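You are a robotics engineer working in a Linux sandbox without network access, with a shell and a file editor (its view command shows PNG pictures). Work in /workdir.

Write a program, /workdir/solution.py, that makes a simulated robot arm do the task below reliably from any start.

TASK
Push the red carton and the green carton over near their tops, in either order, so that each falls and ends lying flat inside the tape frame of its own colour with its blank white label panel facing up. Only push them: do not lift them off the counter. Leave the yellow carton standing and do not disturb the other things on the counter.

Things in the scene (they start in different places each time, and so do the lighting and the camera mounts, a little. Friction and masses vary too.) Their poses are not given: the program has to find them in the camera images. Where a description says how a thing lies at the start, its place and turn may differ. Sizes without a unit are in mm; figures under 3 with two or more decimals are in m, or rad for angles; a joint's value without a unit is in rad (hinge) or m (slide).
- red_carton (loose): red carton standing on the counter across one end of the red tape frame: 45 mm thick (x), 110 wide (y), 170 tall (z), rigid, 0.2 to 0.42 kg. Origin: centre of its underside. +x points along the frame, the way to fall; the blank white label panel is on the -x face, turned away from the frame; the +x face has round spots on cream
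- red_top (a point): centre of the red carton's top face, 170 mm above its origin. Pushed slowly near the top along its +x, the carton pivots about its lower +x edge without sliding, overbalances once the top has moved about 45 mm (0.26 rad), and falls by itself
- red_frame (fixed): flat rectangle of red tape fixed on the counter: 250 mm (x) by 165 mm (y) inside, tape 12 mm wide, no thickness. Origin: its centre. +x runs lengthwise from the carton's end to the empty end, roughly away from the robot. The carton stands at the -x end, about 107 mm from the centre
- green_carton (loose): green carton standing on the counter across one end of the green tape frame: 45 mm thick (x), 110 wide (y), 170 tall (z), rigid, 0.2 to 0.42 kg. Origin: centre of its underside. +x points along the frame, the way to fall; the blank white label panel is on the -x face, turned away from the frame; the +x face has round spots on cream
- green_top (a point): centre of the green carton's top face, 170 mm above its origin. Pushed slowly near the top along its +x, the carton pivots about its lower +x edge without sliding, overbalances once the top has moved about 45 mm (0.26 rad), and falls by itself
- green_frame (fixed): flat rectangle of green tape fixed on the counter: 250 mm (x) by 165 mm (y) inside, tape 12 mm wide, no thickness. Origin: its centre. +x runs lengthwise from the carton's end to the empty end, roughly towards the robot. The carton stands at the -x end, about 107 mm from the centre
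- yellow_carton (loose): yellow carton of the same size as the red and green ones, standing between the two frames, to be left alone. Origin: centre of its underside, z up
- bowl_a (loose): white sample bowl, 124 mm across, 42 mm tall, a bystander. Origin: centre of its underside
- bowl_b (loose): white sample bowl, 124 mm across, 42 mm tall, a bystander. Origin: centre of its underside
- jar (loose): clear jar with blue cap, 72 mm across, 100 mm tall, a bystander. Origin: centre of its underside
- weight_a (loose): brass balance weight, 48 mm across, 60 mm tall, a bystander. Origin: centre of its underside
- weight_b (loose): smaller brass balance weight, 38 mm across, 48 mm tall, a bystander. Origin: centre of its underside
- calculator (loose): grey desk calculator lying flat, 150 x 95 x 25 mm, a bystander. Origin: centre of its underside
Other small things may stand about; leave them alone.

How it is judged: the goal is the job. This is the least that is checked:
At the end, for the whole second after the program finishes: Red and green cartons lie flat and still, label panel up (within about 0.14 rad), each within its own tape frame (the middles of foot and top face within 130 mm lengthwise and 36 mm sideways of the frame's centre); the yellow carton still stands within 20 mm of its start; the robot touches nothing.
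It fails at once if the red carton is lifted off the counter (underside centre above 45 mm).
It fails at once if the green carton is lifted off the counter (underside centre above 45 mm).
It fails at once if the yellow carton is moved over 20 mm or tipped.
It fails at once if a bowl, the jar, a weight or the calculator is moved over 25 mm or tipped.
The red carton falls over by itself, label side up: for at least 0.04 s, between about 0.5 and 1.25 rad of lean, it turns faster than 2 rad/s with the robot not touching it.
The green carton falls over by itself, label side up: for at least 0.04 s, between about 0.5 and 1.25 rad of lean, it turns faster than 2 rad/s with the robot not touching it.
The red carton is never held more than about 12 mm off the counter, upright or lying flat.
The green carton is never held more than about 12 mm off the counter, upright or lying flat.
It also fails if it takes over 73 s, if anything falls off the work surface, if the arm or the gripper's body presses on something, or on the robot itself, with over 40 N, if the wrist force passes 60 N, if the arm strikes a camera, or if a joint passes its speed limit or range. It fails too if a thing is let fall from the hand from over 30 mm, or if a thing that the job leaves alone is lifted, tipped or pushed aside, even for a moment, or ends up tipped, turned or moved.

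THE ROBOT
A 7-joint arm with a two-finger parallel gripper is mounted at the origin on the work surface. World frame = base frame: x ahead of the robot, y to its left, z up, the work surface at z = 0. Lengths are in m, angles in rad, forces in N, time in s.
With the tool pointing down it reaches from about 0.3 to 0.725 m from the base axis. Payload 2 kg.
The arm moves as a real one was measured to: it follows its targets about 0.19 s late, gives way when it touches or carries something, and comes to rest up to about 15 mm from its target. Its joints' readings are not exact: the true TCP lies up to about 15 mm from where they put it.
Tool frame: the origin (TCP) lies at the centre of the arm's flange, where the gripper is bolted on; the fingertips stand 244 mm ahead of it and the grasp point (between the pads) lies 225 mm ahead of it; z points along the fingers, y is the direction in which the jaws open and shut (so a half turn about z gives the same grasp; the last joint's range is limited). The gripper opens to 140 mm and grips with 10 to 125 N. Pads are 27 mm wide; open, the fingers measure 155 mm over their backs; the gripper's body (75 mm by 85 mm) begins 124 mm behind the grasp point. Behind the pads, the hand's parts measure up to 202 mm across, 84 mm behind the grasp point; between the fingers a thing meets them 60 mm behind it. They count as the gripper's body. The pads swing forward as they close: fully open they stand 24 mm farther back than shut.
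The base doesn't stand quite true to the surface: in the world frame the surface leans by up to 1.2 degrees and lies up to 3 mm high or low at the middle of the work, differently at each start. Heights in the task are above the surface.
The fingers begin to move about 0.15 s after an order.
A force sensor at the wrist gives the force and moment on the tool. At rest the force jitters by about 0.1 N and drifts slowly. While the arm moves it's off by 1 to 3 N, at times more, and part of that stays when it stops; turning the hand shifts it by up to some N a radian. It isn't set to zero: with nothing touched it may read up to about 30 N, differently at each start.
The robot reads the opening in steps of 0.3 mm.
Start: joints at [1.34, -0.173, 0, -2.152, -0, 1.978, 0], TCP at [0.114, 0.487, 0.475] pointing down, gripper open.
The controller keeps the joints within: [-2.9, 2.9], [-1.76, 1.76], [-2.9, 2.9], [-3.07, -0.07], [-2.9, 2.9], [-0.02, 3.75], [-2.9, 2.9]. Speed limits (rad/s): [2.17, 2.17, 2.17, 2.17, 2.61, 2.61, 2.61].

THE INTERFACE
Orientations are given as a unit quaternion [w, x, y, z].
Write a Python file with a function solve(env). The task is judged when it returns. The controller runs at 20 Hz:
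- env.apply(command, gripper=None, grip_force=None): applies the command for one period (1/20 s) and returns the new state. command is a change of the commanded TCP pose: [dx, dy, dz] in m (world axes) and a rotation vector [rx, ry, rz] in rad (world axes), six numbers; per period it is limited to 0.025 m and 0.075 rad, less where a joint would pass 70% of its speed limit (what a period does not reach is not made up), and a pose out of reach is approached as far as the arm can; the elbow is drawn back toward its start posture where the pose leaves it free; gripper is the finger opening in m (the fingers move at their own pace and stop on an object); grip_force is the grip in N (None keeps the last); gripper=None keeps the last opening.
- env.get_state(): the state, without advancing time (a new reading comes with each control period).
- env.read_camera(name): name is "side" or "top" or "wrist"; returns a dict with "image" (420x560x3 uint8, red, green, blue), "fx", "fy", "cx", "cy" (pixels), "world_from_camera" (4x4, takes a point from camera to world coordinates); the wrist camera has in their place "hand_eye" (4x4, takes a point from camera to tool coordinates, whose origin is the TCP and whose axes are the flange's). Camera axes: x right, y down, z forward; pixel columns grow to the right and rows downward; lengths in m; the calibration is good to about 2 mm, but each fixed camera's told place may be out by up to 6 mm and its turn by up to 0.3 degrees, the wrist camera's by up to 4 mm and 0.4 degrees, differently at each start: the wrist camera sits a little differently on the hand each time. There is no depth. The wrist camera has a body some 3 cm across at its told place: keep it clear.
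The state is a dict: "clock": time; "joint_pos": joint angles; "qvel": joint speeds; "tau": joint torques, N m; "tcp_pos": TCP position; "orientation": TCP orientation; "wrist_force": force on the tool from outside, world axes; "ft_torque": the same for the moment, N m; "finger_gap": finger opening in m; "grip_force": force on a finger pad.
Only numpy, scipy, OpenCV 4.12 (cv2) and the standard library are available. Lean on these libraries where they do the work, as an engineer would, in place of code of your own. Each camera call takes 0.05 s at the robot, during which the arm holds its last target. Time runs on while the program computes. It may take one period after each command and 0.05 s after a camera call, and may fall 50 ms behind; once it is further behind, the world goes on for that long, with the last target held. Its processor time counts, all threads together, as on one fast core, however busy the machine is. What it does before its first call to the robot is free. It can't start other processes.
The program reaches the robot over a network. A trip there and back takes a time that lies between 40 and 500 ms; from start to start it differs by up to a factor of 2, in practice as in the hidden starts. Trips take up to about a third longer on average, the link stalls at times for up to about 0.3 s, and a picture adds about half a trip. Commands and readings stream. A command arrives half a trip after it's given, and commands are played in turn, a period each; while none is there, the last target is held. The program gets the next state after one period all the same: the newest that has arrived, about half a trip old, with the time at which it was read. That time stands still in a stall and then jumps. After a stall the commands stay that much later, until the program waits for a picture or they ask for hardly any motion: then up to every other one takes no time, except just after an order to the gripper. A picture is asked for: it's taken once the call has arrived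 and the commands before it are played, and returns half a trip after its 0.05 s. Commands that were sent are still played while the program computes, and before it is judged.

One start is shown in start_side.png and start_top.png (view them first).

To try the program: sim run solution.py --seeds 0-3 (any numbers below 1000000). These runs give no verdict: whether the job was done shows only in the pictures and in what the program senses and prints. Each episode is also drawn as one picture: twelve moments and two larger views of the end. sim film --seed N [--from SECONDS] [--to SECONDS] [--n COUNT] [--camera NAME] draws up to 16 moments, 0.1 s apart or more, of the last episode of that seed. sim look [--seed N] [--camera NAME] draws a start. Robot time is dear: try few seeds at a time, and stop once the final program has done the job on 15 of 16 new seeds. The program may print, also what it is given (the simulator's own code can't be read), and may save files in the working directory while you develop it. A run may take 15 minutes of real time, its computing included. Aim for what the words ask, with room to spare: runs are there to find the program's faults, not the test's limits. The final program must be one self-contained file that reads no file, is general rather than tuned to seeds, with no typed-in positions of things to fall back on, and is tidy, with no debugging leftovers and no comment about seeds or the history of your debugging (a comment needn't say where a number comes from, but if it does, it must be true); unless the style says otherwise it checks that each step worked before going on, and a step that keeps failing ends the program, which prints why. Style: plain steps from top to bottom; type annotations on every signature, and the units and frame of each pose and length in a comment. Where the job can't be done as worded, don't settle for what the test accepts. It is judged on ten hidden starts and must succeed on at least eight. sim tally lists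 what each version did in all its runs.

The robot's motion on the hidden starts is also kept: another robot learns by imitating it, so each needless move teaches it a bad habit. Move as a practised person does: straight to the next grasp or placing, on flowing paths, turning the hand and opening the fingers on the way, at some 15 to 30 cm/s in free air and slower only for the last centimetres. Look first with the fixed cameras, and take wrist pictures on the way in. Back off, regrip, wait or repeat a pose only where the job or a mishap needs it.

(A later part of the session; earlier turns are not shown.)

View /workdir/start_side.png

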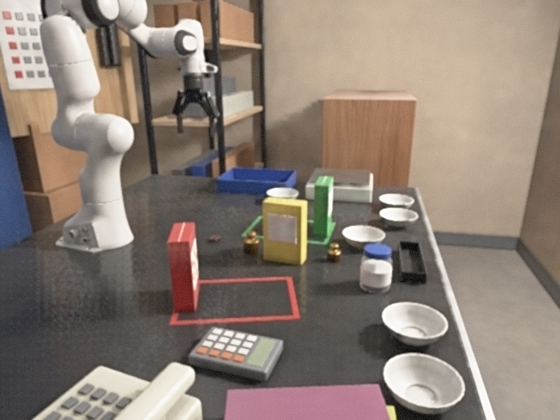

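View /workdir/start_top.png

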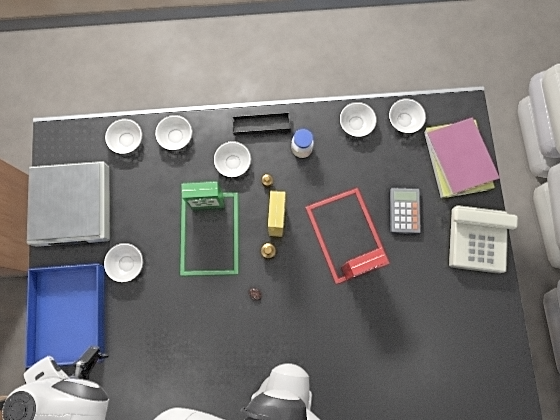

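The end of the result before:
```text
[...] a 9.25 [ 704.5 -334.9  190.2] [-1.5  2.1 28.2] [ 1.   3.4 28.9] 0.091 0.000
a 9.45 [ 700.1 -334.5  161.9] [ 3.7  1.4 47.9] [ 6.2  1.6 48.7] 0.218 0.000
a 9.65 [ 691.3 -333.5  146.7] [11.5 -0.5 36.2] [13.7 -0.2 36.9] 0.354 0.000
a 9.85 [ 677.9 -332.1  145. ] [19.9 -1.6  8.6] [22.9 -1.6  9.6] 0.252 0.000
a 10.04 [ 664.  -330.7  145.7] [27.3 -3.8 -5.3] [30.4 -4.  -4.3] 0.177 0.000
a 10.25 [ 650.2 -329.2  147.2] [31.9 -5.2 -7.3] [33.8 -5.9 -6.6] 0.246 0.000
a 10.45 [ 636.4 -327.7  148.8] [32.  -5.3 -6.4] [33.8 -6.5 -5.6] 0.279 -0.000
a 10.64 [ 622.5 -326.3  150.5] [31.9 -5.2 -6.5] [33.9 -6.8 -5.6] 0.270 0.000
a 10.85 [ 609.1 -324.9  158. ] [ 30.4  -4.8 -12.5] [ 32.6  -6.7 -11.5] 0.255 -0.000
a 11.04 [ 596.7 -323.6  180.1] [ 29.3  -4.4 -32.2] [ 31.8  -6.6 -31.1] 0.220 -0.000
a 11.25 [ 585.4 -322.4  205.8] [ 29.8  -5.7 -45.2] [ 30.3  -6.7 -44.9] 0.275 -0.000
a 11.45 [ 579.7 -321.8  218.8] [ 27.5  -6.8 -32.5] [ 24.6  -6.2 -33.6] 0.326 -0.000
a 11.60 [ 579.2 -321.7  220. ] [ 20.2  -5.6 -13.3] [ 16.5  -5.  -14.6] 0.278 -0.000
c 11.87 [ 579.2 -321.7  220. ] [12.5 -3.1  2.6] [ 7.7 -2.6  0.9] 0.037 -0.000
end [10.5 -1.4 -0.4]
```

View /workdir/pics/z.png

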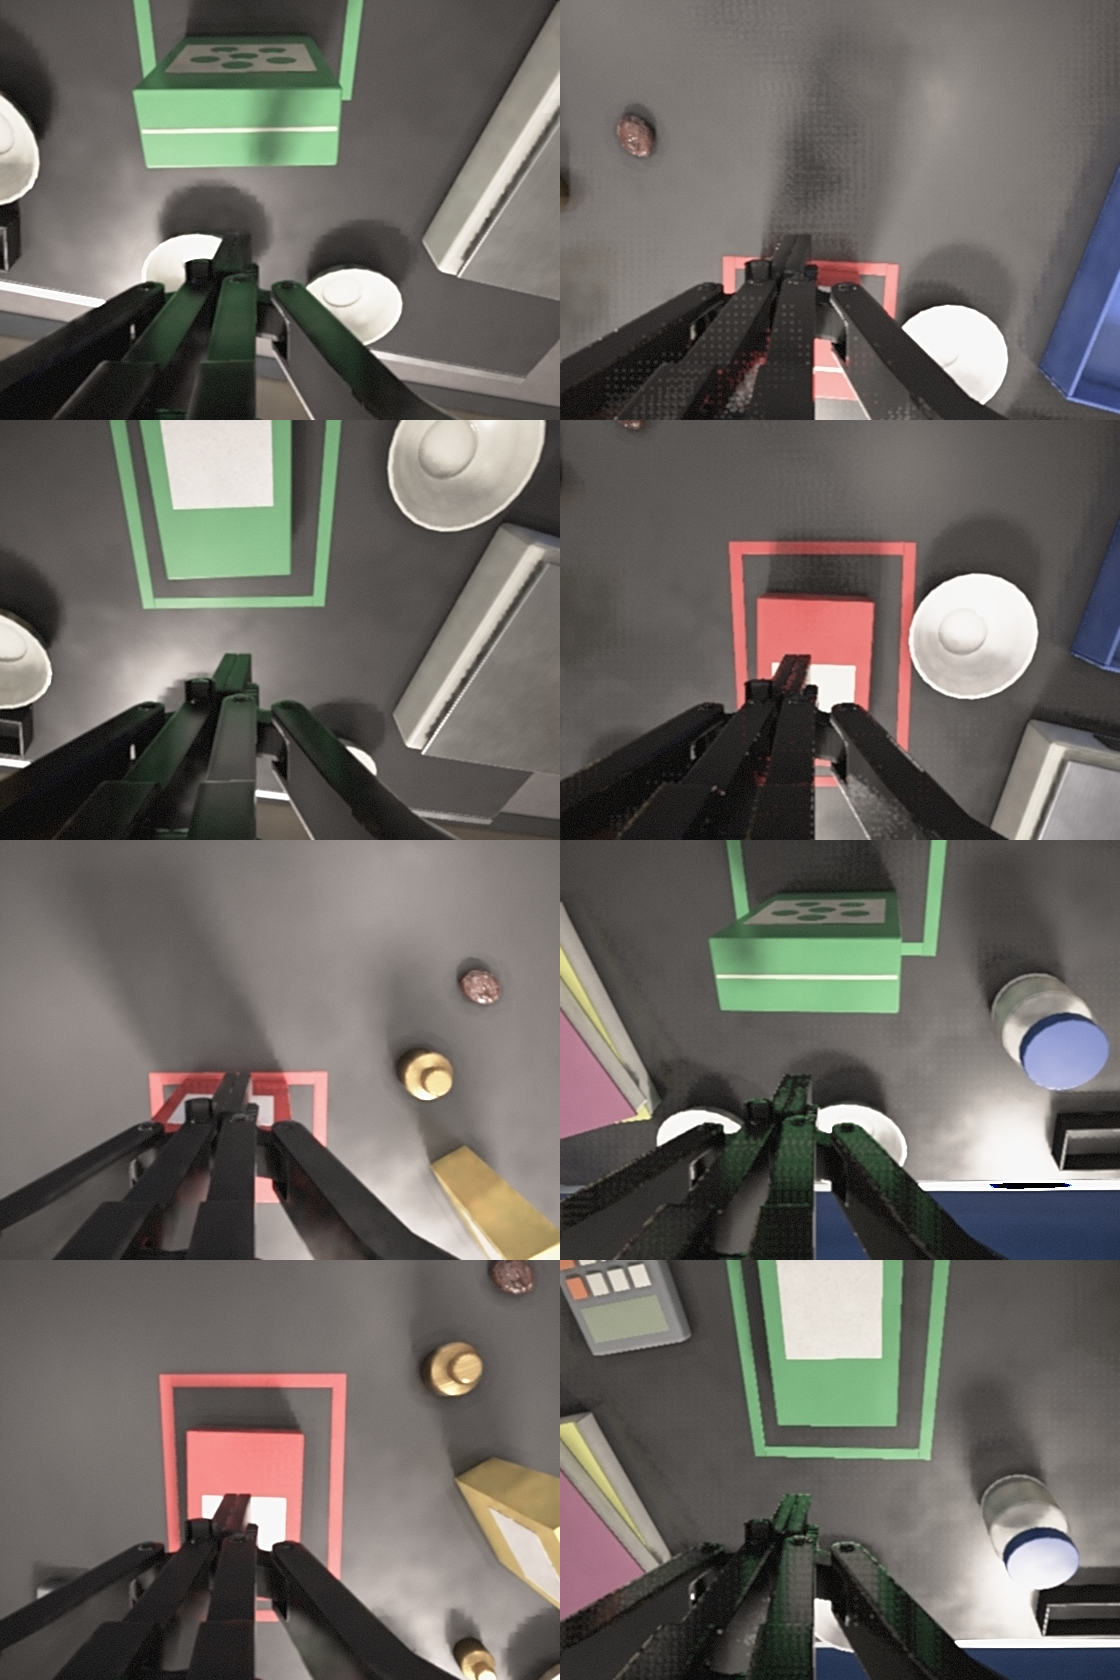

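```bash
cd /workdir; cat > solution.py <<'E'
"""Push the red and the green carton over into their tape frames.

The top camera finds the frames. For each carton the hand comes in above and behind it,
measures it with the wrist camera, tips it with the back of the shut fingers and, once
risen again, checks that it lies label up inside its frame.

Units are m, rad, s and N. "World" is the robot's base frame. A "carton frame" has its
origin under the carton's centre, x along the fall and z up.
"""
from dataclasses import dataclass
from itertools import product
from typing import Any

import cv2
import numpy as np
from scipy.interpolate import make_interp_spline
from scipy.ndimage import convolve1d, map_coordinates
from scipy.optimize import least_squares
from scipy.signal.windows import hann
from scipy.spatial.transform import Rotation

# The things: sizes in m along their own x, y, z.
STANDING = np.array([0.045, 0.110, 0.170])
LYING = STANDING[::-1]
FRAME_INSIDE = np.array([0.250, 0.165, 0.0])
FRAME_OUTSIDE = FRAME_INSIDE + [0.024, 0.024, 0.0]
CARTON_IN_FRAME = np.array([-0.107, 0.0, 0.0])  # m, from the tape frame's centre, its axes

# The robot.
PERIOD = 0.05  # s
FINGERTIP = np.array([0.0, 0.0, 0.244])  # m, tool frame, fingers shut
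FINGER_THICKNESS = 0.0075  # m, from the tool's axis to the back of a shut finger
UPRIGHT_REACH = 0.70  # m from the base axis; farther out the hand leans
MAX_TWIST = 2.5  # rad between the hand's heading and the arm's, short of the last joint's limit
MAX_FORCE = 25.0  # N of change at the wrist within one move

# The push: lengths in m in the carton frame, speeds in m/s.
CLEARANCE = 0.055  # of the fingertips above the cartons' tops while travelling
LOOK_ASIDE = 0.045  # short of the push line, where the fingers do not hide the carton
RUN_UP = 0.030  # between finger and carton at the end of the descent
DEPTH = 0.022  # of the fingertips below the carton's top
STROKE = 0.065  # well past the 0.045 at which the carton overbalances
STROKE_RISE = 0.006  # the pushed edge rises this much as the carton pivots
FOLLOW_THROUGH = 0.030  # further forward while the hand rises
TRAVEL_SPEED, NEAR_SPEED, PUSH_SPEED = 0.25, 0.16, 0.07

# Seeing.
MIN_SATURATION = {"red": 0.20, "green": 0.11}
MIN_SUPPORT = 0.55  # share of a fitted outline that must lie on edges in the picture
TRIES = 3


class StepFailed(Exception):
    """A step did not work and the program has to end."""


@dataclass(frozen=True)
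class Pose:
    """A thing that rests on the counter."""

    origin: np.ndarray  # m, world: centre of its underside
    yaw: float  # rad, world: heading of its x axis

    def axes(self) -> np.ndarray:
        """Its axes as columns, world."""
        cos, sin = np.cos(self.yaw), np.sin(self.yaw)
        return np.array([[cos, -sin, 0.0], [sin, cos, 0.0], [0.0, 0.0, 1.0]])

    def to_world(self, points: np.ndarray) -> np.ndarray:
        """Points in m, from its own frame to the world."""
        return points @ self.axes().T + self.origin

    def to_local(self, points: np.ndarray) -> np.ndarray:
        """Points in m, from the world to its own frame."""
        return (points - self.origin) @ self.axes()

    def corners(self, size: np.ndarray) -> np.ndarray:
        """Corners (m, world) of a box of this size (m, own frame) at this pose."""
        return self.to_world(np.array(list(product((-0.5, 0.5), (-0.5, 0.5), (0, 1)))) * size)


@dataclass(frozen=True)
class View:
    """A picture and the camera that took it."""

    image: np.ndarray  # red, green, blue
    intrinsics: np.ndarray  # 3x3, pixels
    world_from_camera: np.ndarray  # 4x4, m

    def project(self, points: np.ndarray) -> np.ndarray:
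        """Pixels (column, row) of points (m, world)."""
        axes, centre = self.world_from_camera[:3, :3], self.world_from_camera[:3, 3]
        rays = (points - centre) @ axes @ self.intrinsics.T
        return rays[:, :2] / rays[:, 2:]

    def at_height(self, pixels: np.ndarray, height: float) -> np.ndarray:
        """Points (m, world) seen at these pixels, given their height (m, world)."""
        axes, centre = self.world_from_camera[:3, :3], self.world_from_camera[:3, 3]
        rays = np.c_[pixels, np.ones(len(pixels))] @ np.linalg.inv(self.intrinsics).T @ axes.T
        return centre + rays * (height - centre[2]) / rays[:, 2:]


# ---------------------------------------------------------------- seeing

def read_tool_pose(env: Any) -> tuple[np.ndarray, Rotation]:
    """The TCP's position (m, world) and orientation (world) as the robot reads them."""
    state = env.get_state()
    return np.array(state["tcp_pos"]), Rotation.from_quat(state["orientation"], scalar_first=True)


def take_picture(env: Any, camera: str) -> View:
    """Take a picture and place its camera in the world."""
    shot = env.read_camera(camera)
    intrinsics = np.array([[shot["fx"], 0, shot["cx"]], [0, shot["fy"], shot["cy"]], [0, 0, 1]])
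    if camera != "wrist":
        return View(shot["image"], intrinsics, np.array(shot["world_from_camera"]))
    position, orientation = read_tool_pose(env)
    world_from_tool = np.eye(4)  # m
    world_from_tool[:3] = np.c_[orientation.as_matrix(), position]
    return View(shot["image"], intrinsics, world_from_tool @ shot["hand_eye"])


def colour_strength(image: np.ndarray, colour: str) -> np.ndarray:
    """How red or green each pixel is, in grey levels; orange and pink do not count as red."""
    red, green, blue = cv2.split(image.astype(np.float32))
    if colour == "red":
        return (red - np.maximum(green, blue) - np.abs(green - blue)).clip(0)
    return (green - np.maximum(red, blue)).clip(0)


def colour_mask(image: np.ndarray, colour: str) -> np.ndarray:
    """1 where a pixel has the colour, else 0."""
    brightness = np.maximum.reduce(cv2.split(image)) + 30.0  # the offset keeps dark noise out
    return (colour_strength(image, colour) > MIN_SATURATION[colour] * brightness).astype(np.uint8)


def fit_tape(view: View, colour: str) -> Pose | None:
    """The tape frame's pose (world) in a top picture, x pointing away from its carton."""
    mask = colour_mask(view.image, colour)
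    _, patches = cv2.connectedComponents(cv2.dilate(mask, np.ones((15, 15))))
    mask &= patches == np.bincount(patches[mask > 0], minlength=1).argmax()
    carton = cv2.morphologyEx(mask, cv2.MORPH_CLOSE, np.ones((5, 5)))
    carton = cv2.morphologyEx(carton, cv2.MORPH_OPEN, np.ones((9, 9)))
    tape = mask > cv2.dilate(carton, np.ones((5, 5)))
    if not carton.any() or tape.sum() < 400:
        return None
    tape_points = view.at_height(np.argwhere(tape)[:, ::-1], 0.0)  # m, world
    carton_centre = view.at_height(np.argwhere(carton)[:, ::-1], STANDING[2] / 2).mean(0)  # m, world
    centre = cv2.minAreaRect(tape_points[:, :2].astype(np.float32))[0]  # m, world
    fall = tape_points.mean(0) - carton_centre  # m, world

    def off_tape(x_y_yaw: np.ndarray) -> np.ndarray:
        """Distance (m) of each tape point from the middle of the modelled tape."""
        local = Pose(np.r_[x_y_yaw[:2], 0.0], x_y_yaw[2]).to_local(tape_points)
        return (np.abs(local) - (FRAME_INSIDE + FRAME_OUTSIDE) / 4)[:, :2].max(1)

    fit = least_squares(off_tape, [*centre, np.arctan2(fall[1], fall[0])], loss="soft_l1", f_scale=0.004)
    if np.mean(np.abs(fit.fun) < 0.012) < MIN_SUPPORT:
        return None
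    return Pose(np.r_[fit.x[:2], 0.0], fit.x[2])


def slide_onto_carton(view: View, colour: str, guess: Pose, size: np.ndarray) -> Pose:
    """Shift a box (pose in the world, size in m) until its silhouette best covers the colour."""
    shrink, search = 4, 20  # pixels per cell; cells searched each way
    mask = colour_mask(view.image[::shrink, ::shrink], colour)
    silhouette = np.zeros_like(mask)
    outline = np.round(view.project(guess.corners(size)) / shrink).astype(np.int32)
    cv2.fillConvexPoly(silhouette, cv2.convexHull(outline), 1)
    match = cv2.matchTemplate(np.pad(mask, search), silhouette, cv2.TM_CCORR)
    shift = (np.array(cv2.minMaxLoc(match)[3]) - search) * shrink  # pixels
    top = guess.origin + [0.0, 0.0, size[2]]  # m, world
    seen_top = view.at_height(view.project(top[None]) + shift, top[2])[0]  # m, world
    return Pose(guess.origin + seen_top - top, guess.yaw)


def fit_outline(view: View, colour: str, guess: Pose, size: np.ndarray) -> Pose | None:
    """Fit the outline of a box (size in m) to the colour's edges near a guessed pose (world)."""
    strength = cv2.GaussianBlur(colour_strength(view.image, colour), (0, 0), 1.0)
    x_y_z_yaw = np.r_[guess.origin, guess.yaw]  # m and rad, world
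    slack = np.array([0.04, 0.04, 0.035, 0.3])  # m and rad, world
    bounds = (x_y_z_yaw - slack, x_y_z_yaw + slack)

    def corner_pixels(values: np.ndarray) -> np.ndarray:
        return view.project(Pose(values[:3], values[3]).corners(size))

    for reach in (16, 8, 4):  # pixels searched on each side of the outline
        # Spread samples evenly round the outline, each a blend of two of the box's corners.
        corners = corner_pixels(x_y_z_yaw)
        hull = cv2.convexHull(corners.astype(np.float32), returnPoints=False).ravel()
        hull = np.r_[hull, hull[0]]
        along = np.r_[0, np.cumsum(np.linalg.norm(np.diff(corners[hull], axis=0), axis=1))]
        blend = make_interp_spline(along, np.eye(8)[hull], k=1)
        stations = np.linspace(0, along[-1], 150, endpoint=False)
        weights = blend(stations)
        outward = blend(stations, 1) @ corners @ [[0, -1], [1, 0]]

        # Across the outline at each sample, find where the colour falls off most.
        offsets = np.linspace(-reach, reach, 4 * reach + 1)
        probes = (weights @ corners)[:, None] + outward[:, None] * offsets[:, None]
        profiles = map_coordinates(strength, [probes[..., 1], probes[..., 0]], order=1, mode="nearest")
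        fall_off = -np.gradient(profiles, offsets, axis=1) * np.exp(-0.5 * (offsets / reach) ** 2)
        edges = probes[np.arange(len(probes)), fall_off.argmax(1)]
        found = fall_off.max(1) > 2.0  # grey levels per pixel
        if found.mean() < MIN_SUPPORT:
            return None

        fit = least_squares(lambda values: ((weights @ corner_pixels(values) - edges) * outward).sum(1)[found],
                            x_y_z_yaw, bounds=bounds, x_scale=slack, loss="cauchy", f_scale=reach / 4, ftol=1e-3)
        x_y_z_yaw = fit.x
    if np.sum(np.abs(fit.fun) < 2.0) < MIN_SUPPORT * len(stations):
        return None
    return Pose(x_y_z_yaw[:3], x_y_z_yaw[3])


def fit_carton(view: View, colour: str, guess: Pose, size: np.ndarray) -> Pose | None:
    """The pose (world) of a STANDING or LYING carton near a guess (world), in a wrist picture."""
    return fit_outline(view, colour, slide_onto_carton(view, colour, guess, size), size)


def label_is_up(view: View, carton: Pose) -> bool:
    """Whether the top of a lying carton (pose in the world) shows a panel free of spots."""
    panel = np.mgrid[-0.005:0.040:12j, -0.025:0.025:12j].reshape(2, -1).T  # m, lying carton's frame
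    pixels = view.project(carton.to_world(np.c_[panel, np.full(len(panel), LYING[2])]))
    samples = cv2.remap(view.image, pixels[None].astype(np.float32), None, cv2.INTER_LINEAR)
    _, saturation, value = cv2.cvtColor(samples, cv2.COLOR_RGB2HSV)[0].T
    return bool(np.mean((saturation < 50) & (value > 90)) > 0.8)


# ---------------------------------------------------------------- moving

class Arm:
    """Streams smooth fingertip paths and keeps track of the commanded pose."""

    def __init__(self, env: Any) -> None:
        self.env = env
        self.position, self.orientation = read_tool_pose(env)  # commanded TCP: m, world

    def fingertip(self) -> np.ndarray:
        """The commanded place of the fingertips: m, world."""
        return self.position + self.orientation.apply(FINGERTIP)

    def move(self, waypoints: np.ndarray, speeds: list[float], orientation: Rotation) -> None:
        """Lead the shut fingertips past waypoints (m, world), at one speed (m/s) for each leg.

        The hand turns to the orientation (world) on the first leg. Smoothing the timed
        path rounds its corners and eases its start and end.
        """
        points = np.vstack([self.fingertip(), waypoints])  # m, world
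        turns = np.zeros_like(points)  # rad, world: rotation vectors from the present orientation
        turns[1:] = (orientation * self.orientation.inv()).as_rotvec()
        arrivals = np.r_[0, np.cumsum(np.linalg.norm(np.diff(points, axis=0), axis=1) / speeds)]  # s
        window = hann(11)
        times = np.arange(-3, arrivals[-1] / PERIOD + 5) * PERIOD  # s
        path = make_interp_spline(arrivals, np.c_[points, turns], k=1)(times.clip(0, arrivals[-1]))
        path = convolve1d(path, window / window.sum(), axis=0, mode="nearest")
        orientations = Rotation.from_rotvec(path[:, 3:]) * self.orientation
        positions = path[:, :3] - orientations.apply(FINGERTIP)  # TCP: m, world

        free_force = np.array(self.env.get_state()["wrist_force"])  # N, world
        for next_position, next_orientation in zip(positions, orientations):
            turn = (next_orientation * self.orientation.inv()).as_rotvec()
            state = self.env.apply(np.r_[next_position - self.position, turn], gripper=0.0)
            self.position, self.orientation = next_position, next_orientation
            if np.linalg.norm(state["wrist_force"] - free_force) > MAX_FORCE:
                raise StepFailed("the hand ran into something")


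def pushing_orientation(carton: Pose, present: Rotation) -> Rotation:
    """The hand's orientation (world) with the back of a finger towards a carton (world)."""
    behind = carton.to_world(np.array([-STANDING[0] / 2 - FINGER_THICKNESS - RUN_UP, 0, 0]))  # m, world
    bearing = np.arctan2(behind[1], behind[0])  # rad, world
    across = carton.axes()[:, 1]
    across *= np.sign(across @ present.apply([1, 0, 0]))
    heading = np.clip(np.arctan2(across[1], across[0]), bearing - MAX_TWIST, bearing + MAX_TWIST)
    lean = np.arcsin(np.clip((np.hypot(*behind[:2]) - UPRIGHT_REACH) / FINGERTIP[2], 0, 0.5))
    lean_outwards = Rotation.from_rotvec(lean * np.array([np.sin(bearing), -np.cos(bearing), 0]))
    return lean_outwards * Rotation.from_euler("xz", [np.pi, heading])


# ---------------------------------------------------------------- the steps

def find_frames(env: Any) -> dict[str, Pose]:
    """The poses (world) of both tape frames, from the top camera."""
    for _ in range(TRIES):
        view = take_picture(env, "top")
        frames = {colour: fit_tape(view, colour) for colour in ("red", "green")}
        if all(frames.values()):
            return frames
    raise StepFailed("the top camera does not show both frames with their cartons")


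def approach(arm: Arm, carton: Pose) -> None:
    """Travel above the cartons to where the wrist camera sees this one (pose in the world)."""
    orientation = pushing_orientation(carton, arm.orientation)
    above = np.array([-STANDING[0] / 2 - FINGER_THICKNESS - RUN_UP, 0, STANDING[2] + CLEARANCE])  # m, carton
    lookout = carton.to_world(above) + orientation.apply([LOOK_ASIDE, 0, 0])  # m, world
    arm.move(lookout[None], [TRAVEL_SPEED], orientation)


def measure_standing(env: Any, colour: str, guess: Pose) -> Pose:
    """The standing carton's pose (world) from the wrist camera, given a guess (world)."""
    for _ in range(TRIES):
        carton = fit_carton(take_picture(env, "wrist"), colour, guess, STANDING)
        if carton:
            return carton
    raise StepFailed(f"the wrist camera does not show the {colour} carton standing")


def push(arm: Arm, carton: Pose) -> None:
    """Dip behind a carton (pose in the world), tip it and rise again, in one sweep."""
    touch = -STANDING[0] / 2 - FINGER_THICKNESS  # m, carton frame
    height = STANDING[2] - DEPTH  # m, carton frame
    sweep = np.array([[touch - RUN_UP, 0, height],  # m, carton frame
                      [touch, 0, height],
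                      [touch + STROKE, 0, height + STROKE_RISE],
                      [touch + STROKE + FOLLOW_THROUGH, 0, STANDING[2] + CLEARANCE]])
    arm.move(carton.to_world(sweep), [NEAR_SPEED, PUSH_SPEED, PUSH_SPEED, NEAR_SPEED], arm.orientation)


def has_fallen(env: Any, colour: str, stood: Pose) -> bool:
    """Whether the carton that stood at this pose (world) now lies label up in its frame.

    False means that it was not seen lying; one that lies wrongly ends the program.
    """
    landing = Pose(stood.to_world(np.array([(STANDING[0] + LYING[0]) / 2, 0, 0])), stood.yaw)  # world
    fault = None
    for _ in range(TRIES):
        view = take_picture(env, "wrist")
        carton = fit_carton(view, colour, landing, LYING)
        if not carton:
            continue
        frame = fit_outline(view, colour, Pose(stood.to_world(-CARTON_IN_FRAME), stood.yaw), FRAME_OUTSIDE)
        if not frame:
            fault = "has fallen, but its frame cannot be made out"
            continue
        room = (FRAME_INSIDE / 2 - np.abs(frame.to_local(carton.corners(LYING))))[:, :2].min()  # m
        if room < 0:
            fault = f"lies {-room * 1000:.0f} mm over the inner edge of its tape"
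        elif not label_is_up(view, carton):
            fault = "does not show its blank label"
        else:
            print(f"The {colour} carton lies label up, {room * 1000:.0f} mm clear of its tape.")
            return True
    if fault:
        raise StepFailed(f"the {colour} carton {fault}")
    return False


def topple(env: Any, arm: Arm, colour: str, frame: Pose) -> None:
    """Push one carton over into its frame (pose in the world)."""
    carton = Pose(frame.to_world(CARTON_IN_FRAME), frame.yaw)  # world
    for _ in range(TRIES):
        approach(arm, carton)
        carton = measure_standing(env, colour, carton)
        push(arm, carton)
        if has_fallen(env, colour, carton):
            return
    raise StepFailed(f"the {colour} carton still stands after {TRIES} pushes")


def solve(env: Any) -> None:
    """Topple both cartons, the nearer one first."""
    try:
        frames = find_frames(env)
        arm = Arm(env)
        for colour in sorted(frames, key=lambda name: np.linalg.norm(frames[name].origin - arm.fingertip())):
            topple(env, arm, colour, frames[colour])
    except StepFailed as reason:
        print(f"Stopped: {reason}.")
E
python3 - <<'E'
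import pickle,glob,numpy as np,solution as S
np.set_printoptions(precision=3,suppress=True)
for f in sorted(glob.glob('data/s*.pkl')):
    d=pickle.load(open(f,'rb'))
    class E:
        def read_camera(s,n): return d[n]
    print(S.find_frames(E()))
E
mkdir -p old; mv logs/* old/; cat solution.py wrap.txt > dev.py; sim run dev.py --seeds 7-9
```

```text
{'red': Pose(origin=array([0.528, 0.273, 0.   ]), yaw=np.float64(-0.39041489613537156)), 'green': Pose(origin=array([ 0.437, -0.208,  0.   ]), yaw=np.float64(-2.9630601386900657))}
{'red': Pose(origin=array([ 0.598, -0.218,  0.   ]), yaw=np.float64(0.3617660947255558)), 'green': Pose(origin=array([0.399, 0.291, 0.   ]), yaw=np.float64(3.0666898231620014))}
{'red': Pose(origin=array([ 0.579, -0.244,  0.   ]), yaw=np.float64(-0.03713667340716744)), 'green': Pose(origin=array([0.523, 0.246, 0.   ]), yaw=np.float64(-2.7653846300157108))}
{'red': Pose(origin=array([ 0.603, -0.21 ,  0.   ]), yaw=np.float64(-0.17242491015576902)), 'green': Pose(origin=array([0.531, 0.169, 0.   ]), yaw=np.float64(2.768658144050294))}
{'red': Pose(origin=array([ 0.521, -0.249,  0.   ]), yaw=np.float64(0.06207335895918793)), 'green': Pose(origin=array([0.432, 0.115, 0.   ]), yaw=np.float64(2.867082087925415))}
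{'red': Pose(origin=array([ 0.564, -0.306,  0.   ]), yaw=np.float64(-0.3711988055049128)), 'green': Pose(origin=array([0.586, 0.167, 0.   ]), yaw=np.float64(2.9545197039015654))}
{'red': Pose(origin=array([0.598, 0.317, 0.   ]), yaw=np.float64(-0.1012000675311819)), 'green': Pose(origin=array([ 0.488, -0.125,  0.   ]), yaw=np.float64(3.0021427550792468))}
{'red': Pose(origin=array([ 0.492, -0.232,  0.   ]), yaw=np.float64(-0.218246851982824)), 'green': Pose(origin=array([0.554, 0.267, 0.   ]), yaw=np.float64(-2.8885430426509338))}
{'red': Pose(origin=array([0.532, 0.292, 0.   ]), yaw=np.float64(0.2317767405788911)), 'green': Pose(origin=array([ 0.526, -0.316,  0.   ]), yaw=np.float64(3.03619133593323))}
{'red': Pose(origin=array([ 0.614, -0.252,  0.   ]), yaw=np.float64(0.2198165769691432)), 'green': Pose(origin=array([0.448, 0.084, 0.   ]), yaw=np.float64(-2.806721306922344))}
{'red': Pose(origin=array([0.622, 0.281, 0.   ]), yaw=np.float64(-0.28614971905290687)), 'green': Pose(origin=array([ 0.513, -0.18 ,  0.   ]), yaw=np.float64(-2.8675341067290208))}
{'red': Pose(origin=array([0.386, 0.296, 0.   ]), yaw=np.float64(-0.3754944604454436)), 'green': Pose(origin=array([ 0.45 , -0.228,  0.   ]), yaw=np.float64(2.844518956775024))}
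seed 7: ran (25.09 s)
  peaks (forces smoothed over 0.04 s; joint_speed as a share of its limit): {'wrist_N': 1.5, 'joint_speed': 0.36}
  printed:
    The green carton lies label up, 21 mm clear of its tape.
    Stopped: the red carton still stands after 3 pushes.
    logs/1799217858557212039.pkl
seed 8: ran (17.41 s)
  peaks (forces smoothed over 0.04 s; joint_speed as a share of its limit): {'wrist_N': 1.66, 'joint_speed': 0.33}
  printed:
    Stopped: the red carton still stands after 3 pushes.
    logs/1799217855836150934.pkl
seed 9: ran (19.67 s)
  peaks (forces smoothed over 0.04 s; joint_speed as a share of its limit): {'wrist_N': 1.66, 'joint_speed': 0.37}
  printed:
    The green carton lies label up, 7 mm clear of its tape.
    The red carton lies label up, 18 mm clear of its tape.
    logs/1799217856750380606.pkl
seed 7 drawn, picture: /workdir/pics/film_17_7.png
seed 8 drawn, picture: /workdir/pics/film_17_8.png
seed 9 drawn, picture: /workdir/pics/film_17_9.png
3 run
```

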